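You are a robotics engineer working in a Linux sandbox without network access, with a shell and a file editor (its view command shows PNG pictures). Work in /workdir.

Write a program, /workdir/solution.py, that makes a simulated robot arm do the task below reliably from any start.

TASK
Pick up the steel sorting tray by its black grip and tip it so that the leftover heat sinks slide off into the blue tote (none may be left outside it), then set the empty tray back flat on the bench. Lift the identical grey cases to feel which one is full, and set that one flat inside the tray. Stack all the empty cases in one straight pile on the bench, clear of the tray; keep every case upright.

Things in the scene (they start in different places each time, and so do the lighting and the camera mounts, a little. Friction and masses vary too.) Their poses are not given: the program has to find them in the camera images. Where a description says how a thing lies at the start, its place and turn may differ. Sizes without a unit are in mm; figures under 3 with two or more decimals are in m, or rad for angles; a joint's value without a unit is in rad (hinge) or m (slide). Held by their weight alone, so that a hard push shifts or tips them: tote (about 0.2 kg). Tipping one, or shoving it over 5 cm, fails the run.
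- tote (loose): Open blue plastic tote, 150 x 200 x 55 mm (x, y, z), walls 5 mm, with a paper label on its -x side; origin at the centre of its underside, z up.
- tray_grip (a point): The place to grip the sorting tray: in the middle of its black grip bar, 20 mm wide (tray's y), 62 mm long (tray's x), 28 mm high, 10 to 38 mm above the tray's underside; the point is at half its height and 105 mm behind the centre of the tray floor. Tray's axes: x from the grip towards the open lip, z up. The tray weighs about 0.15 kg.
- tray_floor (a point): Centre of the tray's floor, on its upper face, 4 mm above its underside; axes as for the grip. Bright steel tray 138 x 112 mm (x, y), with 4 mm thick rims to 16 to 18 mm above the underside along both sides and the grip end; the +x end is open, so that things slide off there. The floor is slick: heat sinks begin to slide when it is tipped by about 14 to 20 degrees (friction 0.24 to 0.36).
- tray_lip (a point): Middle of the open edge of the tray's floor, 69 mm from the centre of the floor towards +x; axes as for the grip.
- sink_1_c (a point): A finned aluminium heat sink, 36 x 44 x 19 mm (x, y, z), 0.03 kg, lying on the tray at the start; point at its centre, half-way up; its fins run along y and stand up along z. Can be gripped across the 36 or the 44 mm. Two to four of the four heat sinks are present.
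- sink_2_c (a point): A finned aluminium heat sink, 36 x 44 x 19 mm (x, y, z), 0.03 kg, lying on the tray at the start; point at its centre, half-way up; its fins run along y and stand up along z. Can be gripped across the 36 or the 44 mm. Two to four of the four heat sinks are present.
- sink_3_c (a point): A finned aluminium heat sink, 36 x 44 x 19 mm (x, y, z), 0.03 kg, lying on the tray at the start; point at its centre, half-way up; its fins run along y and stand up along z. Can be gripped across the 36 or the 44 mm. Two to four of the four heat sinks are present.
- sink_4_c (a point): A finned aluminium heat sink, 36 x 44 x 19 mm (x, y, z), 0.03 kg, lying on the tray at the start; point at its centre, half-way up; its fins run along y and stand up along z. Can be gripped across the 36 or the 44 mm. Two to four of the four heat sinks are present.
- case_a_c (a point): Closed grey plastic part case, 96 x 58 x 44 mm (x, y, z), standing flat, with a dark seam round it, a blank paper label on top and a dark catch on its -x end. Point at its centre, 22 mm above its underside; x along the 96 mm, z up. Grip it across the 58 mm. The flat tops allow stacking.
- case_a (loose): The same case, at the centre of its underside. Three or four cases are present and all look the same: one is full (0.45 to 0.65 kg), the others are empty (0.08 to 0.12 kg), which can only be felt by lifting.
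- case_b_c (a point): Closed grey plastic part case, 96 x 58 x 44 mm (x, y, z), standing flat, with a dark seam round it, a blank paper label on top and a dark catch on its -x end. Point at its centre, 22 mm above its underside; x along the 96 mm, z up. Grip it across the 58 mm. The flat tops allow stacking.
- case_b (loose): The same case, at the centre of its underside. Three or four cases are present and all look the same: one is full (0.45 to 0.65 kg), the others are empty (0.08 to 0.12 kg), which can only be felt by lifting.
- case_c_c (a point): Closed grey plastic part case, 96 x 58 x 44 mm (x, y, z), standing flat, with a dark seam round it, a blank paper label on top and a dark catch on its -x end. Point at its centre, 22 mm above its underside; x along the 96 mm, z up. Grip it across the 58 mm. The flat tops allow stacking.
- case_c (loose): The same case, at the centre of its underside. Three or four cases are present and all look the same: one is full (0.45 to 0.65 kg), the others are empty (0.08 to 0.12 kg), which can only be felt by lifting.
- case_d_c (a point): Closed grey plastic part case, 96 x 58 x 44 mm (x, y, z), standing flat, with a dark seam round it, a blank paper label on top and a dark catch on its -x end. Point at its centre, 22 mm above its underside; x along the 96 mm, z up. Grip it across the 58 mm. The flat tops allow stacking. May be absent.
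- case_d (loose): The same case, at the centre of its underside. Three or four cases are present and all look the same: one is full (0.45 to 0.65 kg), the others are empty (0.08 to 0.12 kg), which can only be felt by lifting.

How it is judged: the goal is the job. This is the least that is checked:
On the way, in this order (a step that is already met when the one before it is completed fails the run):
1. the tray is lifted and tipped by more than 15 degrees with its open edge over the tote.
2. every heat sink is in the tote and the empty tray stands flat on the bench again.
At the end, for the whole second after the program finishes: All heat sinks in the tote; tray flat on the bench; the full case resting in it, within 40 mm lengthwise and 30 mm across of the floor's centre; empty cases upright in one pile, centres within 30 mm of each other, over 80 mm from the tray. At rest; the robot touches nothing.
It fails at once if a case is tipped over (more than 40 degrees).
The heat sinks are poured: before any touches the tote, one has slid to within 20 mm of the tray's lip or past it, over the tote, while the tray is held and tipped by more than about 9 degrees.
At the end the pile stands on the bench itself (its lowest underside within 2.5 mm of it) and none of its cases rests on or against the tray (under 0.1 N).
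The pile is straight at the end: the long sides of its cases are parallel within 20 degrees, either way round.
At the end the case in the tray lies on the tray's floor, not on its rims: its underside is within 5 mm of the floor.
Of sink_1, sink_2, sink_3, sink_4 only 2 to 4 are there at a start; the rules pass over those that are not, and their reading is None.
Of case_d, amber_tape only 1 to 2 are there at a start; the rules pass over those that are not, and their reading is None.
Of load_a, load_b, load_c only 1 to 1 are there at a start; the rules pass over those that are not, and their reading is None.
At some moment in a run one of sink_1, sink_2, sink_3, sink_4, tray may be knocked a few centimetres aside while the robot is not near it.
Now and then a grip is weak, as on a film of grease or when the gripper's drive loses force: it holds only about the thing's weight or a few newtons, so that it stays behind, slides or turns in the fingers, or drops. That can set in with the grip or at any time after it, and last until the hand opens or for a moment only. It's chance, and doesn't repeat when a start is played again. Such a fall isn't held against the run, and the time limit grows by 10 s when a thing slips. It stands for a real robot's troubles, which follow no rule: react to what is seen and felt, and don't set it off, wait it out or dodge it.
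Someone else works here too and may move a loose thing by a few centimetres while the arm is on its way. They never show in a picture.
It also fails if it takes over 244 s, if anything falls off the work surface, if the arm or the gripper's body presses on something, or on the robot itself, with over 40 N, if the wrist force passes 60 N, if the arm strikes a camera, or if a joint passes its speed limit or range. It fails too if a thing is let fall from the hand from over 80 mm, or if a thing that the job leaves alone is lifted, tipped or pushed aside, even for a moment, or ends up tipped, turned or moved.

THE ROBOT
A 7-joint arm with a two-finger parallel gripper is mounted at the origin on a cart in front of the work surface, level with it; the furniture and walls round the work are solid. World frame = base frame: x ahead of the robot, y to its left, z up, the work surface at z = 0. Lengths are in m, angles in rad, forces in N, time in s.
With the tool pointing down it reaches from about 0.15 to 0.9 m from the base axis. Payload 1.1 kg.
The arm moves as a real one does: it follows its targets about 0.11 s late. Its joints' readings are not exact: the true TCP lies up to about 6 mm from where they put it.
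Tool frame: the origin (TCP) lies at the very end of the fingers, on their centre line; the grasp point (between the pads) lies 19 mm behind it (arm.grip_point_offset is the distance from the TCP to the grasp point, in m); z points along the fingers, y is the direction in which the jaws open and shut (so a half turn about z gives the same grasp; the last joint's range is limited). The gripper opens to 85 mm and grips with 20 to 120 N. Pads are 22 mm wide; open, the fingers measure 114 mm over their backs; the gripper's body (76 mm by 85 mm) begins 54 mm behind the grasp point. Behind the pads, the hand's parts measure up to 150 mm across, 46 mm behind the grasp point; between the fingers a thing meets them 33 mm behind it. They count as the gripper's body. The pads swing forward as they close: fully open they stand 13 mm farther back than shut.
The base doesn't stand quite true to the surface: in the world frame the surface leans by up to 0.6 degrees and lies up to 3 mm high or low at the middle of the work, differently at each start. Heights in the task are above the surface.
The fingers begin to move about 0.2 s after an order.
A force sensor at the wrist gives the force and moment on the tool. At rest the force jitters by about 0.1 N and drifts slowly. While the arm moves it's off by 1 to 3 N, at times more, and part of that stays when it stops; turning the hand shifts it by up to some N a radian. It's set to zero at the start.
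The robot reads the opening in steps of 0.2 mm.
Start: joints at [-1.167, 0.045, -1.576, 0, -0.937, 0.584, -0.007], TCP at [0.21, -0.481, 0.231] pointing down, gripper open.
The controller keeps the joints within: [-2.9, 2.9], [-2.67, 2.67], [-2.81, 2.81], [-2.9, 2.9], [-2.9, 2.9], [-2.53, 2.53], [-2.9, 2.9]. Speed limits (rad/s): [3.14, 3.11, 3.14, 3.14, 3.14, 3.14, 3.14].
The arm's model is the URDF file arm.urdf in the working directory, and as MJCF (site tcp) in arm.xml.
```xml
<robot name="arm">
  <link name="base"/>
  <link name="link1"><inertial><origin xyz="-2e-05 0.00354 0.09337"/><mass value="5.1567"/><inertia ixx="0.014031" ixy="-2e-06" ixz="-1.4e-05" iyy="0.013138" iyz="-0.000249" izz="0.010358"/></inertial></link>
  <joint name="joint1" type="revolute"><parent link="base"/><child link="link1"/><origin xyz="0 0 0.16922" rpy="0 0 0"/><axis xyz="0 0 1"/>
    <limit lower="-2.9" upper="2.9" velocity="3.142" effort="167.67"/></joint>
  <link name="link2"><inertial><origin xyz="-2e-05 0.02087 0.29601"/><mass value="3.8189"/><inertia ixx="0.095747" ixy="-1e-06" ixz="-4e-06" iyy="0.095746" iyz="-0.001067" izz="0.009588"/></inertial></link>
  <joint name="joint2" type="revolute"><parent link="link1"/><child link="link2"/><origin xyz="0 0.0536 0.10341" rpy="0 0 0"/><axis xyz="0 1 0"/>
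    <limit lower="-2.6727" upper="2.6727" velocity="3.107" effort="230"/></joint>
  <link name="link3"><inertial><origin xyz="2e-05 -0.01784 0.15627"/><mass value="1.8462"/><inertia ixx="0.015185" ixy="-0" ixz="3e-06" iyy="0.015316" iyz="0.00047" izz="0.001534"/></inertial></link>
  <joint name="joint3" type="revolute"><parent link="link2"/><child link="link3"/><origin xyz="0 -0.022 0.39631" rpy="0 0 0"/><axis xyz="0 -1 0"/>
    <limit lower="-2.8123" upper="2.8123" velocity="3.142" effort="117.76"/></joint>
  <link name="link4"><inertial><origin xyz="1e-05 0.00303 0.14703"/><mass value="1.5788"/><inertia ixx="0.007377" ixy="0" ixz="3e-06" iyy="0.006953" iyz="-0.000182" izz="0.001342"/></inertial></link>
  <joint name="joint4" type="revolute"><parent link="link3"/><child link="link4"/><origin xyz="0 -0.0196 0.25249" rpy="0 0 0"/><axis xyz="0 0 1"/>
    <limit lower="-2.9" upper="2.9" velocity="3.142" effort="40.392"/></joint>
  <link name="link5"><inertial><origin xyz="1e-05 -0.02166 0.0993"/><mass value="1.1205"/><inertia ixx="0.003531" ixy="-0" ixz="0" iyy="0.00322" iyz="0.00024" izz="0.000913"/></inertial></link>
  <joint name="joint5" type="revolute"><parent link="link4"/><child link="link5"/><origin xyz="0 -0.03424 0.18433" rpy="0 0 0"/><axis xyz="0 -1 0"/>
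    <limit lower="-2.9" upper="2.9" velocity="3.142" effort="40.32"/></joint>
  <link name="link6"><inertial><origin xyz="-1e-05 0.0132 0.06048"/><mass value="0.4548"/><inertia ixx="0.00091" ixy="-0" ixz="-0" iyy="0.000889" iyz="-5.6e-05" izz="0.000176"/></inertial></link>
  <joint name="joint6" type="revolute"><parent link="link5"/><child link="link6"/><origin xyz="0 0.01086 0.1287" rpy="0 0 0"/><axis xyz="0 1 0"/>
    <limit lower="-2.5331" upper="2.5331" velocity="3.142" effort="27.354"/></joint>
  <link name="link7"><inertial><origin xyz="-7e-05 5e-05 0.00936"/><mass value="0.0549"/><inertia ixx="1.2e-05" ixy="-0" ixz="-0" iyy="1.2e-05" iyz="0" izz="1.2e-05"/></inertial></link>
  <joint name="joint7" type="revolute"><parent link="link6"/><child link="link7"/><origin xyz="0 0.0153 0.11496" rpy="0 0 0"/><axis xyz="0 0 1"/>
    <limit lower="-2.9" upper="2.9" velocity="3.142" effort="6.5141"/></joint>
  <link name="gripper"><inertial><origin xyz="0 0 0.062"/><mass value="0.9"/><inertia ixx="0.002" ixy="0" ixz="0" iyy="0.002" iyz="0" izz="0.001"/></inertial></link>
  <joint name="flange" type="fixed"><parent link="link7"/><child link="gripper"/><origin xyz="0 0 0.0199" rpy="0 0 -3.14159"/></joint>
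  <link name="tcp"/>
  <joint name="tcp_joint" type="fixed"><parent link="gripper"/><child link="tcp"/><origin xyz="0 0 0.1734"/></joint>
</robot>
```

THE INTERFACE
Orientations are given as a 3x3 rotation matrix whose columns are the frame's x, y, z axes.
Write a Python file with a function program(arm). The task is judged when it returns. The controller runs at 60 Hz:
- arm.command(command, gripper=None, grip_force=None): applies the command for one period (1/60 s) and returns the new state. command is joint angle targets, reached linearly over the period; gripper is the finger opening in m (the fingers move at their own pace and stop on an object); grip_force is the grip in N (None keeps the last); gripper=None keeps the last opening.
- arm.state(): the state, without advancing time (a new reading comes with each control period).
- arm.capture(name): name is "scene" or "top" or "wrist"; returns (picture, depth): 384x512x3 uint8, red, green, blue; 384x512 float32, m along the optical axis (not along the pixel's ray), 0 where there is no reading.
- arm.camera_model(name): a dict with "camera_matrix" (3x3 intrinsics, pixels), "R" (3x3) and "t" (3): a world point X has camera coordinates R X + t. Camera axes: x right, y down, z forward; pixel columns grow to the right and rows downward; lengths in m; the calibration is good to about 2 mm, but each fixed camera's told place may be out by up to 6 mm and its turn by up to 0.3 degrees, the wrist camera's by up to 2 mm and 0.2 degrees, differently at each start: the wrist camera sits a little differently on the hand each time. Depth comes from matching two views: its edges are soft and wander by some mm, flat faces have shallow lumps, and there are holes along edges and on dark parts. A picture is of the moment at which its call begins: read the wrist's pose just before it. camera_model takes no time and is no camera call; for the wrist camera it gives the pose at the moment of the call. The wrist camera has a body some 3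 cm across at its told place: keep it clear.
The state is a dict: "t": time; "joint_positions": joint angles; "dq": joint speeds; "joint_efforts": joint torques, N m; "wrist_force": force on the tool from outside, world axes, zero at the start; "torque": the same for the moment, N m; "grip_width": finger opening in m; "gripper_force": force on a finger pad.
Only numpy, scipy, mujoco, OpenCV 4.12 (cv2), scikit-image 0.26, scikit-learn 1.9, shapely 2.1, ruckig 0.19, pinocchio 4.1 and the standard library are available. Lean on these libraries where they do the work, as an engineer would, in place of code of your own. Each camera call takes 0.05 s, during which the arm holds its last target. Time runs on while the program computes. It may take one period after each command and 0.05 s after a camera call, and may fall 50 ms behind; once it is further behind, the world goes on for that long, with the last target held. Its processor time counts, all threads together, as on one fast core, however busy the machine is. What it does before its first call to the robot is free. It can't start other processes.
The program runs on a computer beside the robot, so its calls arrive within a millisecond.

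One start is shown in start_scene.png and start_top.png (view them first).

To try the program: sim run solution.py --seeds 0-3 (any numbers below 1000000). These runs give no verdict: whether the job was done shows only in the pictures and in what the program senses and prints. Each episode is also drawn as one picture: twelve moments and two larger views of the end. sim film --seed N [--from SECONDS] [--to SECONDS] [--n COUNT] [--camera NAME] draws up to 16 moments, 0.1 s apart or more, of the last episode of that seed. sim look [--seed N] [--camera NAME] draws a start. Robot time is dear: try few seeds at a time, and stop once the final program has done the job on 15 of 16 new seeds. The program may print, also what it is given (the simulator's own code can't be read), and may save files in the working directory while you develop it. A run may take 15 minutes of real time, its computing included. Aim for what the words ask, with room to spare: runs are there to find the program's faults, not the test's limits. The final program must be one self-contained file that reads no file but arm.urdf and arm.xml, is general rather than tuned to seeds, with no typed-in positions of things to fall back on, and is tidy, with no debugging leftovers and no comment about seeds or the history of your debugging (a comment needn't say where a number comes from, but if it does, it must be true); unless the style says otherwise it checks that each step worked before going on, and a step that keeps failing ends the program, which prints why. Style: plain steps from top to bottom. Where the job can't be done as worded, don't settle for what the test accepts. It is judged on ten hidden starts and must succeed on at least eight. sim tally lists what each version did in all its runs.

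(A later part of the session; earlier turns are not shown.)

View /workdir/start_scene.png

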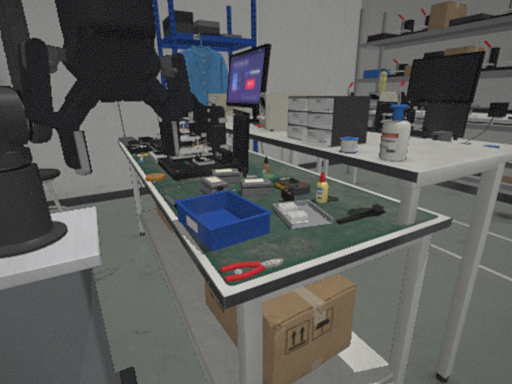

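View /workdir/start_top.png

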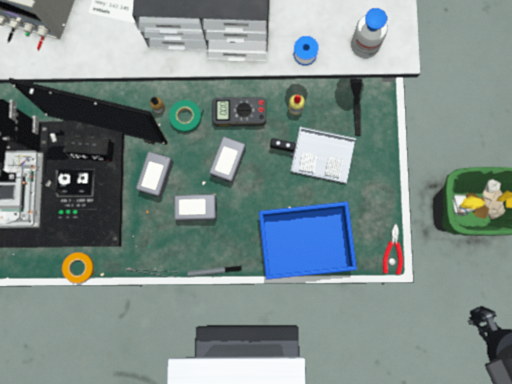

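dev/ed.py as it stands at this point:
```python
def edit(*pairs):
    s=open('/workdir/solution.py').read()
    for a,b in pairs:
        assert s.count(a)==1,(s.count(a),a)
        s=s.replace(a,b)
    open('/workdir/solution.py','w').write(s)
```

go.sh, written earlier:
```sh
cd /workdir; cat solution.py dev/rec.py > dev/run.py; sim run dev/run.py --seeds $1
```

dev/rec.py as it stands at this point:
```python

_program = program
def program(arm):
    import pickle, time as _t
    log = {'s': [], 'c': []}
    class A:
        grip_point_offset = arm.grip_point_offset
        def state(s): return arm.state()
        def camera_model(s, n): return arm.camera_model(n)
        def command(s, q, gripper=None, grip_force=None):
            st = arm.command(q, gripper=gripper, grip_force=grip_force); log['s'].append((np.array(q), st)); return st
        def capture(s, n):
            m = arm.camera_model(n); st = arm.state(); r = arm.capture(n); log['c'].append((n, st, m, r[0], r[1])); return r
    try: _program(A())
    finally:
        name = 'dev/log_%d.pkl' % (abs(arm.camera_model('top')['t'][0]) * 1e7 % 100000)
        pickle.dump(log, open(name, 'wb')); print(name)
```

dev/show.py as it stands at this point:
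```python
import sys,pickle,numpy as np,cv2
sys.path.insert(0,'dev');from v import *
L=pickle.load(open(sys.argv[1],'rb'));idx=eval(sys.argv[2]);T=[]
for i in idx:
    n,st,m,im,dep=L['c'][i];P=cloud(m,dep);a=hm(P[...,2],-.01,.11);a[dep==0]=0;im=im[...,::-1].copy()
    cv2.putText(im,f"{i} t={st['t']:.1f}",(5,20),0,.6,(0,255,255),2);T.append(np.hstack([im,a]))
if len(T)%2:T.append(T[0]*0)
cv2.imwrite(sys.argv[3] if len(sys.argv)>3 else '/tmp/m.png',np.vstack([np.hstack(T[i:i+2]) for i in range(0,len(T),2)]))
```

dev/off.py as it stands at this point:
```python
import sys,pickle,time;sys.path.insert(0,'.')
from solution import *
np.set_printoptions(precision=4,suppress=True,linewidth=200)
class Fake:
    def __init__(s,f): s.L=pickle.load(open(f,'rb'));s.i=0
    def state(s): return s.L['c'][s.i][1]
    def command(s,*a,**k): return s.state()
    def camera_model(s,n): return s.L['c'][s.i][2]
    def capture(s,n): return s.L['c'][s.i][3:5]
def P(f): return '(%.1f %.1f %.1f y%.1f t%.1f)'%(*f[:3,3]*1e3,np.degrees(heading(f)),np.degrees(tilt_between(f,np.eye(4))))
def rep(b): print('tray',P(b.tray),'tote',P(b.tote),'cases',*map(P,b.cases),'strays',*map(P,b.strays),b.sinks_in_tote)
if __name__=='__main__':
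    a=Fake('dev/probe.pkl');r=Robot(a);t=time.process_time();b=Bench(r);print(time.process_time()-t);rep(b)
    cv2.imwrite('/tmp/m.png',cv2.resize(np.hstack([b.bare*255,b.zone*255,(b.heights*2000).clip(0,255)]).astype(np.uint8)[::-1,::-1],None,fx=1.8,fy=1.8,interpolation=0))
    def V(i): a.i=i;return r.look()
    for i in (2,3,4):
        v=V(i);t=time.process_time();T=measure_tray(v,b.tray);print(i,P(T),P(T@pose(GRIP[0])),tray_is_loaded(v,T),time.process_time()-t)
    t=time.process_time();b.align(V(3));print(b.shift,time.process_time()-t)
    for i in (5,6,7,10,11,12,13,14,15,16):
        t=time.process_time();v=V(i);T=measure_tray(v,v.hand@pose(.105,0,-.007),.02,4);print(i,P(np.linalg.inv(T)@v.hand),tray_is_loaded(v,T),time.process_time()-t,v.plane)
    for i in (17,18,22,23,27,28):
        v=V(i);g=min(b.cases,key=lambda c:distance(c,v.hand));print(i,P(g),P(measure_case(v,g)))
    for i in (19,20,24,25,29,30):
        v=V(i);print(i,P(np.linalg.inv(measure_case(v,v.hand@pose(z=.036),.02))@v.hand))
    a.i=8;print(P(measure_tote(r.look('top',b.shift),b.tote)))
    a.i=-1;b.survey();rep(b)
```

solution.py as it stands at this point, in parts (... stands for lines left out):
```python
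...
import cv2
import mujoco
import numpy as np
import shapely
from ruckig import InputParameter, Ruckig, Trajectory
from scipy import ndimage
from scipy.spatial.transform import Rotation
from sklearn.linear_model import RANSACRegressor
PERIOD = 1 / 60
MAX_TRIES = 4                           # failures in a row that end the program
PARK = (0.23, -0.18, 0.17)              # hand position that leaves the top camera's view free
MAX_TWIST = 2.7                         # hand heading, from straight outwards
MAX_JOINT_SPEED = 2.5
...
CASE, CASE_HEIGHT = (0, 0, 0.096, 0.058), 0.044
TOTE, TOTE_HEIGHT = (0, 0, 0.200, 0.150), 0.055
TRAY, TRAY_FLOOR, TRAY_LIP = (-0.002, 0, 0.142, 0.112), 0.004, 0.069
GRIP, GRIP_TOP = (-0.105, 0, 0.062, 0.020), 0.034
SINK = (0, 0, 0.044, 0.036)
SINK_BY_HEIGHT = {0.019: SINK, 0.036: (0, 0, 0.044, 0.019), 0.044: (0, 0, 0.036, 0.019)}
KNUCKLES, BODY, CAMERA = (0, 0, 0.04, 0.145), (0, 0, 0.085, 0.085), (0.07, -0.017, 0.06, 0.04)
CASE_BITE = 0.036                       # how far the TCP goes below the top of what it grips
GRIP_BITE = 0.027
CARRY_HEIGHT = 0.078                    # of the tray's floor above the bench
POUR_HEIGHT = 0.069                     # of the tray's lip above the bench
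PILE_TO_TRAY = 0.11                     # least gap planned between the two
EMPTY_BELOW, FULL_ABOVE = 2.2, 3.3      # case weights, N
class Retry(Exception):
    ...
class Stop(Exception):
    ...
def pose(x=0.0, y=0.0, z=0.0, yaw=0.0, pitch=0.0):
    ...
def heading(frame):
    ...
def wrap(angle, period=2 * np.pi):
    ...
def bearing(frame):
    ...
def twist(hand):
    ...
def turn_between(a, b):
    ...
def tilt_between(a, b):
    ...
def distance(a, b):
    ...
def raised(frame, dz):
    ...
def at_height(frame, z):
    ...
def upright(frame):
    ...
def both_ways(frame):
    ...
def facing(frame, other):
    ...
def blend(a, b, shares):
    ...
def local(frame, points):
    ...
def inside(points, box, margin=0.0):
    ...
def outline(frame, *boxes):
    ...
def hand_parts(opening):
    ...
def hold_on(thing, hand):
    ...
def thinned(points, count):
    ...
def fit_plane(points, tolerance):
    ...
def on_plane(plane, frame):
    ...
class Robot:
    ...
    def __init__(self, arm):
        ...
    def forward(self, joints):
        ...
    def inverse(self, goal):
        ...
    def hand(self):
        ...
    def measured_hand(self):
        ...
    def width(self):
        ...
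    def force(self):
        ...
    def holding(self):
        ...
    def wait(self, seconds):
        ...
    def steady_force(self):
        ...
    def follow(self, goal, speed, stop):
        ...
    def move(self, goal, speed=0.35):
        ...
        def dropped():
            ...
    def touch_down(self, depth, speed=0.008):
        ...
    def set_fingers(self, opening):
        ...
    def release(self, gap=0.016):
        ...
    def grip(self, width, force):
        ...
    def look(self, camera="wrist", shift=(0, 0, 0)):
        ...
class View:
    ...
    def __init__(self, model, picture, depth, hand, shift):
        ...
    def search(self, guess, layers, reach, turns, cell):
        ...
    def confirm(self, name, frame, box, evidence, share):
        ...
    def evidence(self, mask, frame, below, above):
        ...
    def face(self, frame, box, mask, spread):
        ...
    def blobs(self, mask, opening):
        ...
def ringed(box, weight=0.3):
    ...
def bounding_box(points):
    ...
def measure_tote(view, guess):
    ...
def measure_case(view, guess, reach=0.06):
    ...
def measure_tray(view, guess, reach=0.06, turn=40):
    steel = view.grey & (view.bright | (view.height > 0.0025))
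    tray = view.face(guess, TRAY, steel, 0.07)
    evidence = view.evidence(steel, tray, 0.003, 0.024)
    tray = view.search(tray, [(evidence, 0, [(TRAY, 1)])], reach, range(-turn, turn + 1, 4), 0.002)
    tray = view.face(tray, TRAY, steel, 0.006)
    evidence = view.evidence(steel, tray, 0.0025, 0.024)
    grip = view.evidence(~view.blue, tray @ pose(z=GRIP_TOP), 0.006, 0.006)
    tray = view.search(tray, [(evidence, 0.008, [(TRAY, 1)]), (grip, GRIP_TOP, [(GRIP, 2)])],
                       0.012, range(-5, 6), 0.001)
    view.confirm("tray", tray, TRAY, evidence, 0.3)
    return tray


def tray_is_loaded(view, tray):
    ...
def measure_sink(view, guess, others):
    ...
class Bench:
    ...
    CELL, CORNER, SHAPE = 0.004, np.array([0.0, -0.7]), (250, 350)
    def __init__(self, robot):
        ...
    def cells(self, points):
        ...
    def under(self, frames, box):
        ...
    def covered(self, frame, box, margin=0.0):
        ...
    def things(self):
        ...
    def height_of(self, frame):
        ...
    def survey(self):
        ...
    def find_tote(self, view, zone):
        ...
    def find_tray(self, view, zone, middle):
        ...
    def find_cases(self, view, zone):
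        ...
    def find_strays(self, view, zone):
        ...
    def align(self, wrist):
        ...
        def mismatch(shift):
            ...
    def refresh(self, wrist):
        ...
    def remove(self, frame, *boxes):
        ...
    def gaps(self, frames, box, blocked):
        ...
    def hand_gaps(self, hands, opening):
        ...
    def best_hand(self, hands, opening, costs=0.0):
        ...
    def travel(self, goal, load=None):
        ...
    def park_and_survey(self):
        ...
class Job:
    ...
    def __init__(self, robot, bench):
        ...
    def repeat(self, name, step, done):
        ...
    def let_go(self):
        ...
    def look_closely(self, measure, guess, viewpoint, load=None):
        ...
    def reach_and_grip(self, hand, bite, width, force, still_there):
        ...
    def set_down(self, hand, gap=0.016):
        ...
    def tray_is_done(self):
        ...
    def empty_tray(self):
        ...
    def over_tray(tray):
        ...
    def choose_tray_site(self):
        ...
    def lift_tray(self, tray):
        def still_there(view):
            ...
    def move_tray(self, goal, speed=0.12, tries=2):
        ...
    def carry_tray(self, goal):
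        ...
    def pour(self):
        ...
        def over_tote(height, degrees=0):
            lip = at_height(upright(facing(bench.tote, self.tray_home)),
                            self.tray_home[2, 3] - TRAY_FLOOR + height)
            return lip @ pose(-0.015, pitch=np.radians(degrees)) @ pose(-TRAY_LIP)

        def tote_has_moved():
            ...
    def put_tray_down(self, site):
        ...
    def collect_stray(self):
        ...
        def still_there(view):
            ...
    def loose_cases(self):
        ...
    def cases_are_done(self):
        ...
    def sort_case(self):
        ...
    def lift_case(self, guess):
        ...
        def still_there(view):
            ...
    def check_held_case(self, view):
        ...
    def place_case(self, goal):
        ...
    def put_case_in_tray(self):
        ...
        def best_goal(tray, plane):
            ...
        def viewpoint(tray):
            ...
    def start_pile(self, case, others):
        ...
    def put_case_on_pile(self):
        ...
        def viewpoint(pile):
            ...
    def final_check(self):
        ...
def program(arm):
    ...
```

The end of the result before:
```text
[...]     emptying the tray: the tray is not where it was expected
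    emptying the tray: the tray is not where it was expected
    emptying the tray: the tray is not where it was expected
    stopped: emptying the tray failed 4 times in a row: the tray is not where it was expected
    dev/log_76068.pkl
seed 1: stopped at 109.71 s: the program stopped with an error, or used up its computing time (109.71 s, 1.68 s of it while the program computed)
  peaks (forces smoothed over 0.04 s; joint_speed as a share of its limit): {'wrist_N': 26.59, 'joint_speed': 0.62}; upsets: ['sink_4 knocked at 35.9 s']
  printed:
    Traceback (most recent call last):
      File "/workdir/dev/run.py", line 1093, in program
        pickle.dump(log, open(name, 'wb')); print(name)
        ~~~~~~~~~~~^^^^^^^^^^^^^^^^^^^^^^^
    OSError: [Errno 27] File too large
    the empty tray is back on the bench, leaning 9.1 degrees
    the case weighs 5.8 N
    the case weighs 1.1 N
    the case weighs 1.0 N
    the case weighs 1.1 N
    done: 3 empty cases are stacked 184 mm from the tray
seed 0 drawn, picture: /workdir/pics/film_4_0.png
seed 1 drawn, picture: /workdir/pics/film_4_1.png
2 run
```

```bash
cd /workdir; ls -la dev; wc -l solution.py; df -h . | tail -1; python3 dev/show.py dev/log_76068.pkl "[0,1]"; cat > dev/t.py <<'E'
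from off import *
a=Fake('dev/log_76068.pkl');r=Robot(a);b=Bench(r);rep(b);a.i=1;v=r.look();print(v.plane)
steel = v.grey & (v.bright | (v.height > 0.0025))
T=v.face(b.tray,TRAY,steel,.07);print(P(T))
cv2.imwrite('/tmp/n.png',np.uint8(np.hstack([v.grey*255,v.bright*255,steel*255,127+127*v.evidence(steel,T,.003,.024)])))
E
python3 dev/t.py
```

View /tmp/m.png

View /tmp/n.png

View /workdir/pics/film_4_1.png

```text
total 127964
drwxr-xr-x 2 agent agent     4096 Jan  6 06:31 .
drwxr-xr-x 4 agent agent     4096 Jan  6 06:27 ..
-rw-r--r-- 1 agent agent     1733 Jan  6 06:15 a.py
-rw-r--r-- 1 agent agent      602 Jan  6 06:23 c.py
-rw-r--r-- 1 agent agent  4130104 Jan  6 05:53 d0.pkl
-rw-r--r-- 1 agent agent      197 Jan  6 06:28 ed.py
-rw-r--r-- 1 agent agent      611 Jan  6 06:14 f.py
-rw-r--r-- 1 agent agent       84 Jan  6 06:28 go.sh
-rw-r--r-- 1 agent agent 67108864 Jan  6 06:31 log_31675.pkl
-rw-r--r-- 1 agent agent 11651585 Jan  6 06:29 log_76068.pkl
-rw-r--r-- 1 agent agent     1765 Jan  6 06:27 off.py
-rw-r--r-- 1 agent agent      355 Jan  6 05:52 p0.py
-rw-r--r-- 1 agent agent     3863 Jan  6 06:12 p1.py
-rw-r--r-- 1 agent agent 48032141 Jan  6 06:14 probe.pkl
-rw-r--r-- 1 agent agent      769 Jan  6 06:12 rec.py
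-rw-r--r-- 1 agent agent    50160 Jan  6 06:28 run.py
-rw-r--r-- 1 agent agent      504 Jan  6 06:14 show.py
-rw-r--r-- 1 agent agent     1593 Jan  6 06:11 v.py
1076 solution.py
/dev/vda        252G  2.2G   79G   3% /
tray (640.8 -194.6 4.0 y-78.0 t0.0) tote (433.4 -230.9 55.5 y83.3 t0.4) cases (440.1 56.9 45.6 y0.9 t0.0) (454.9 170.9 46.8 y13.7 t0.0) (595.0 77.7 45.1 y107.8 t0.0) strays False
[-0.0082  0.0068  0.0074]
(640.8 -194.6 11.4 y-78.2 t10.7)
```

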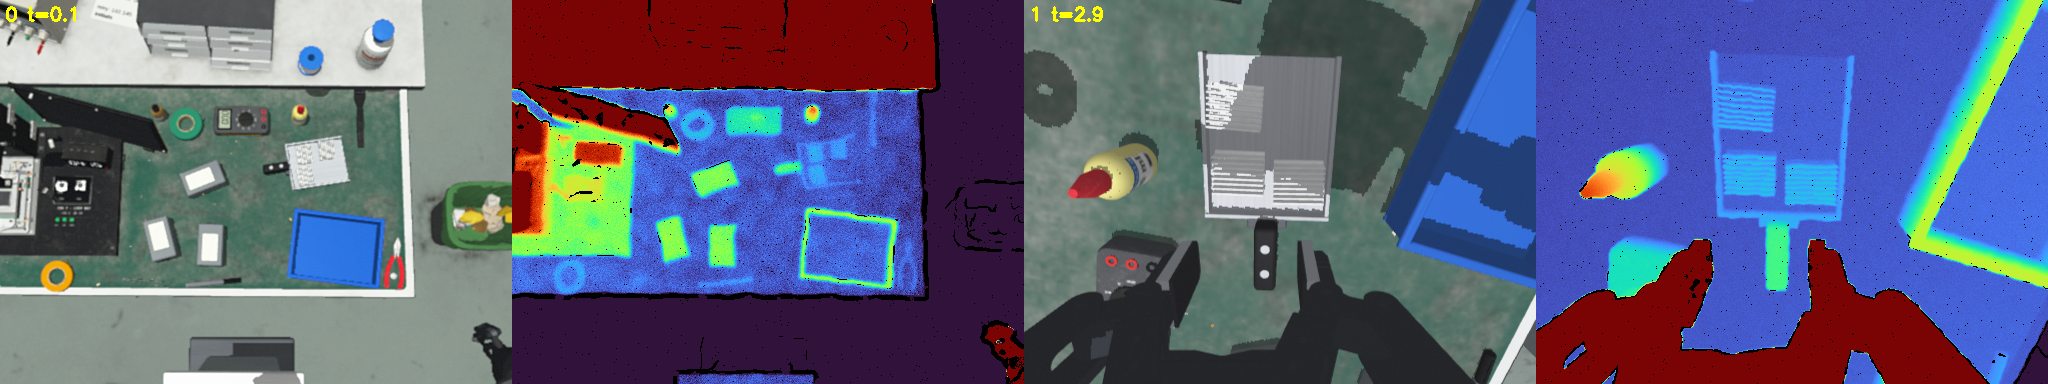

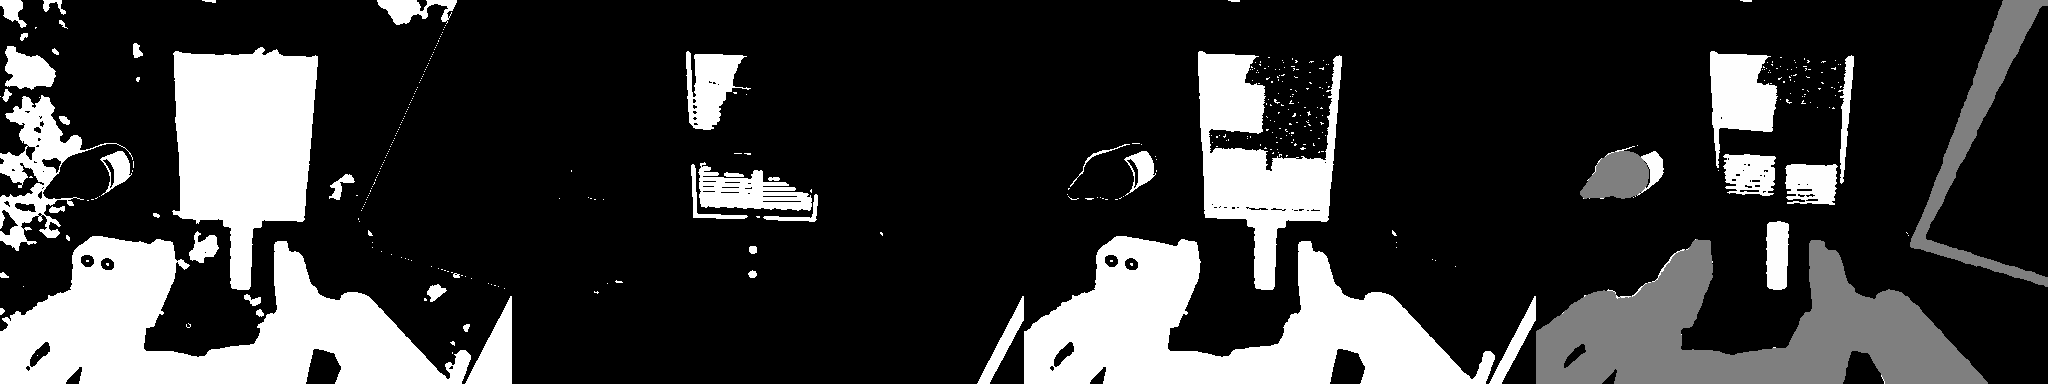

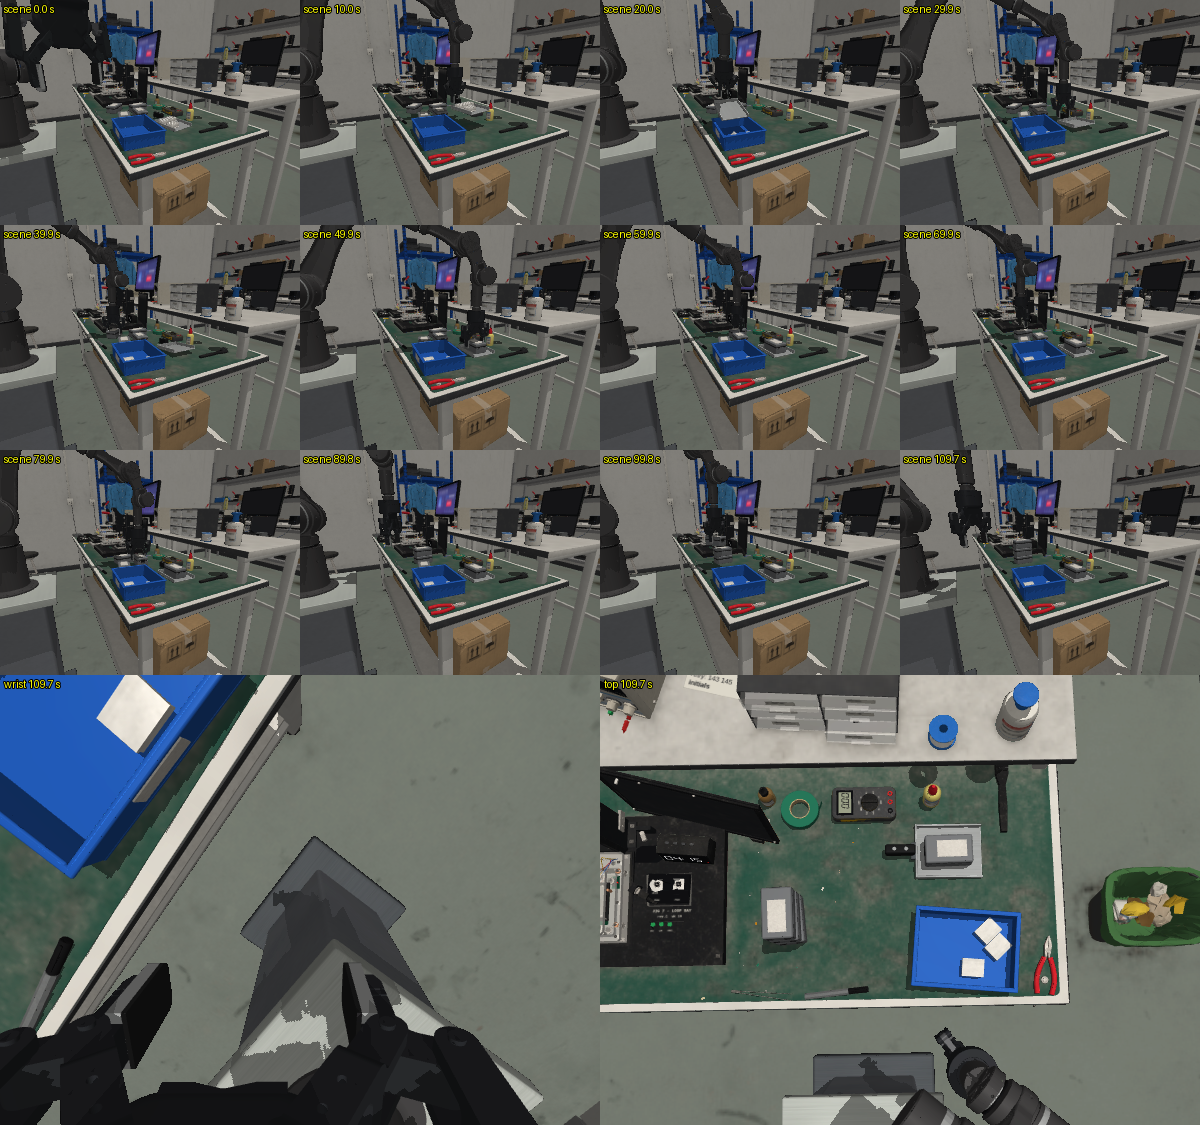

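```bash
cd /workdir/dev; rm log_31675.pkl; python3 - <<'E'
from ed import edit
edit(
("""    steel = view.grey & (view.bright | (view.height > 0.0025))
    tray = view.face(guess, TRAY, steel, 0.07)
    evidence = view.evidence(steel, tray, 0.003, 0.024)
""","""    steel = view.grey & (view.bright | (cv2.blur(view.height, (5, 5)) > 0.001))
    sure = steel | ~view.grey           # the rest is either worn mat or tray floor in shadow
    tray = view.face(guess, TRAY, steel, 0.07)
    evidence = sure * view.evidence(steel, tray, 0.004, 0.024)
"""),
("evidence = view.evidence(steel, tray, 0.0025, 0.024)","evidence = sure * view.evidence(steel, tray, 0.003, 0.024)"),
("lip @ pose(-0.015, pitch","lip @ pose(-0.025, pitch"))
s=open('rec.py').read()
s=s.replace("r[0], r[1]))","r[0], np.uint16(r[1] * 2e4 * (r[1] < 3))))").replace("pickle.dump(log, open(name, 'wb')); print(name)","""c = log.pop('c'); log['n'] = len(c); pickle.dump(log, open(name, 'wb')); print(name)
        for i in range(0, len(c), 50): pickle.dump(c[i:i + 50], open(name + str(i), 'wb'))""")
s=s.replace("    try: _program(A())","    import builtins\n    globals()['print'] = lambda *a: builtins.print('[%.1f #%d]' % (arm.state()['t'], len(log.get('c', [])) - 1), *a)\n    try: _program(A())")
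open('rec.py','w').write(s)
s=open('v.py').read().replace("def hm(","""def load(f):
    L=pickle.load(open(f,'rb'))
    if 'n' in L: L['c']=[(*c[:4],np.float32(c[4]/2e4)) for i in range(0,L['n'],50) for c in pickle.load(open(f+str(i),'rb'))]
    return L
def hm(""");open('v.py','w').write(s)
for f in ('show.py','f.py'):
    s=open(f).read().replace("pickle.load(open(sys.argv[1],'rb'))","__import__('v').load(sys.argv[1])");open(f,'w').write(s)
s=open('off.py').read().replace("pickle.load(open(f,'rb'))","__import__('v').load(f)");open('off.py','w').write(s)
E
cd ..; cat >> dev/t.py <<'E'
T=measure_tray(v,b.tray);print(P(T),T[2,3]-v.plane@[*T[:2,3],1])
E
python3 dev/t.py && sh dev/go.sh 2-5
```

```text
tray (640.8 -194.6 4.0 y-78.0 t0.0) tote (433.4 -230.9 55.5 y83.3 t0.4) cases (440.1 56.9 45.6 y0.9 t0.0) (454.9 170.9 46.8 y13.7 t0.0) (595.0 77.7 45.1 y107.8 t0.0) strays False
[-0.0082  0.0068  0.0074]
(640.8 -194.6 11.4 y-78.2 t10.7)
(633.9 -191.0 2.9 y-79.0 t0.7) 0.0020453344510420863
seed 2: ran (92.87 s, 1.97 s of it while the program computed)
  peaks (forces smoothed over 0.04 s; joint_speed as a share of its limit): {'wrist_N': 28.13, 'joint_speed': 0.5}; upsets: ['tote was moved 19 mm at 1.7 s', 'tray knocked at 53.0 s']
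  printed:
    [32.5 #23] the empty tray is back on the bench, leaning 9.1 degrees
    [42.5 #27] the case weighs 4.8 N
    [59.0 #32] sorting the cases: there is no room for the hand round the case
    [70.0 #34] sorting the cases: there is no room for the hand round the case
    [80.5 #36] sorting the cases: there is no room for the hand round the case
    [91.0 #38] sorting the cases: there is no room for the hand round the case
    [91.0 #38] stopped: sorting the cases failed 4 times in a row: there is no room for the hand round the case
    [91.6 #-1] dev/log_19940.pkl
seed 3: ran (110.3 s, 1.88 s of it while the program computed)
  peaks (forces smoothed over 0.04 s; joint_speed as a share of its limit): {'wrist_N': 27.16, 'joint_speed': 0.65}; upsets: ['tote was moved 25 mm at 1.3 s', 'tray knocked at 34.3 s']
  printed:
    [33.5 #24] the empty tray is back on the bench, leaning 9.1 degrees
    [43.3 #28] the case weighs 1.4 N
    [60.5 #35] the case weighs 1.0 N
    [78.5 #42] the case weighs 5.7 N
    [97.7 #49] the case weighs 1.3 N
    [108.5 #53] done: 3 empty cases are stacked 194 mm from the tray
    [109.0 #-1] dev/log_18999.pkl
seed 4: ran (109.79 s, 1.96 s of it while the program computed)
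  peaks (forces smoothed over 0.04 s; joint_speed as a share of its limit): {'wrist_N': 25.45, 'joint_speed': 0.44}
  printed:
    [32.4 #23] the empty tray is back on the bench, leaning 9.1 degrees
    [42.3 #27] the case weighs 0.8 N
    [59.2 #34] the case weighs 1.2 N
    [77.8 #41] the case weighs 5.8 N
    [96.7 #48] the case weighs 1.2 N
    [107.9 #52] done: 3 empty cases are stacked 246 mm from the tray
    [108.5 #-1] dev/log_97875.pkl
seed 5: ran (114.88 s, 1.92 s of it while the program computed)
  peaks (forces smoothed over 0.04 s; joint_speed as a share of its limit): {'wrist_N': 27.12, 'joint_speed': 0.62}; upsets: ['tray knocked at 50.3 s']
  printed:
    [32.8 #23] the empty tray is back on the bench, leaning 9.1 degrees
    [42.9 #27] the case weighs 0.9 N
    [59.0 #34] the case weighs 5.4 N
    [81.6 #41] the case weighs 0.9 N
    [102.0 #48] the case weighs 1.2 N
    [113.1 #52] done: 3 empty cases are stacked 288 mm from the tray
    [113.6 #-1] dev/log_8439.pkl
seed 2 drawn, picture: /workdir/pics/film_8_2.png
seed 3 drawn, picture: /workdir/pics/film_8_3.png
seed 4 drawn, picture: /workdir/pics/film_8_4.png
seed 5 drawn, picture: /workdir/pics/film_8_5.png
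4 run
```

```bash
cd /workdir; python3 dev/show.py dev/log_19940.pkl "[0,9,10,28,29,30,31,32]"; cat > dev/ends.py <<'E'
import sys,cv2,numpy as np
T=[]
for f in sys.argv[1:]:
    im=cv2.imread(f)[735:1035,680:1130].copy();cv2.putText(im,f.split('_')[-1][:-4],(5,25),0,.8,(0,255,255),2);T.append(im)
while len(T)%4:T.append(T[0]*0)
cv2.imwrite('/tmp/e.png',np.vstack([np.hstack(T[i:i+4]) for i in range(0,len(T),4)]))
E
python3 dev/ends.py pics/film_8_*; cat > dev/t.py <<'E'
from off import *
for f in (19940,18999,97875,8439):
    a=Fake(f'dev/log_{f}.pkl');r=Robot(a);b=Bench(r);a.i=1;b.align(r.look());print(b.shift)
    F=np.array([(s['t'],np.linalg.norm(s['wrist_force'])) for q,s in a.L['s']])
    from scipy.signal import find_peaks
    print([tuple(F[i].round(1).tolist()) for i in find_peaks(F[:,1],10,distance=120)[0]])
E
python3 dev/t.py
```

View /tmp/m.png

View /tmp/e.png

```text
[-0.008 -0.     0.   ]
[(6.8, 10.4), (40.6, 30.0)]
[-0.006  0.004  0.   ]
[(6.7, 10.2), (41.4, 25.6), (58.6, 21.5), (66.8, 11.4), (76.6, 28.9), (95.7, 25.0)]
[ 0.008 -0.002  0.   ]
[(6.6, 10.5), (40.4, 21.4), (57.2, 35.4), (66.8, 10.8), (75.9, 27.3), (94.8, 20.5)]
[0.004 0.002 0.   ]
[(6.6, 10.4), (41.0, 24.8), (47.0, 11.1), (57.0, 28.5), (79.6, 25.1), (100.1, 21.7)]
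```

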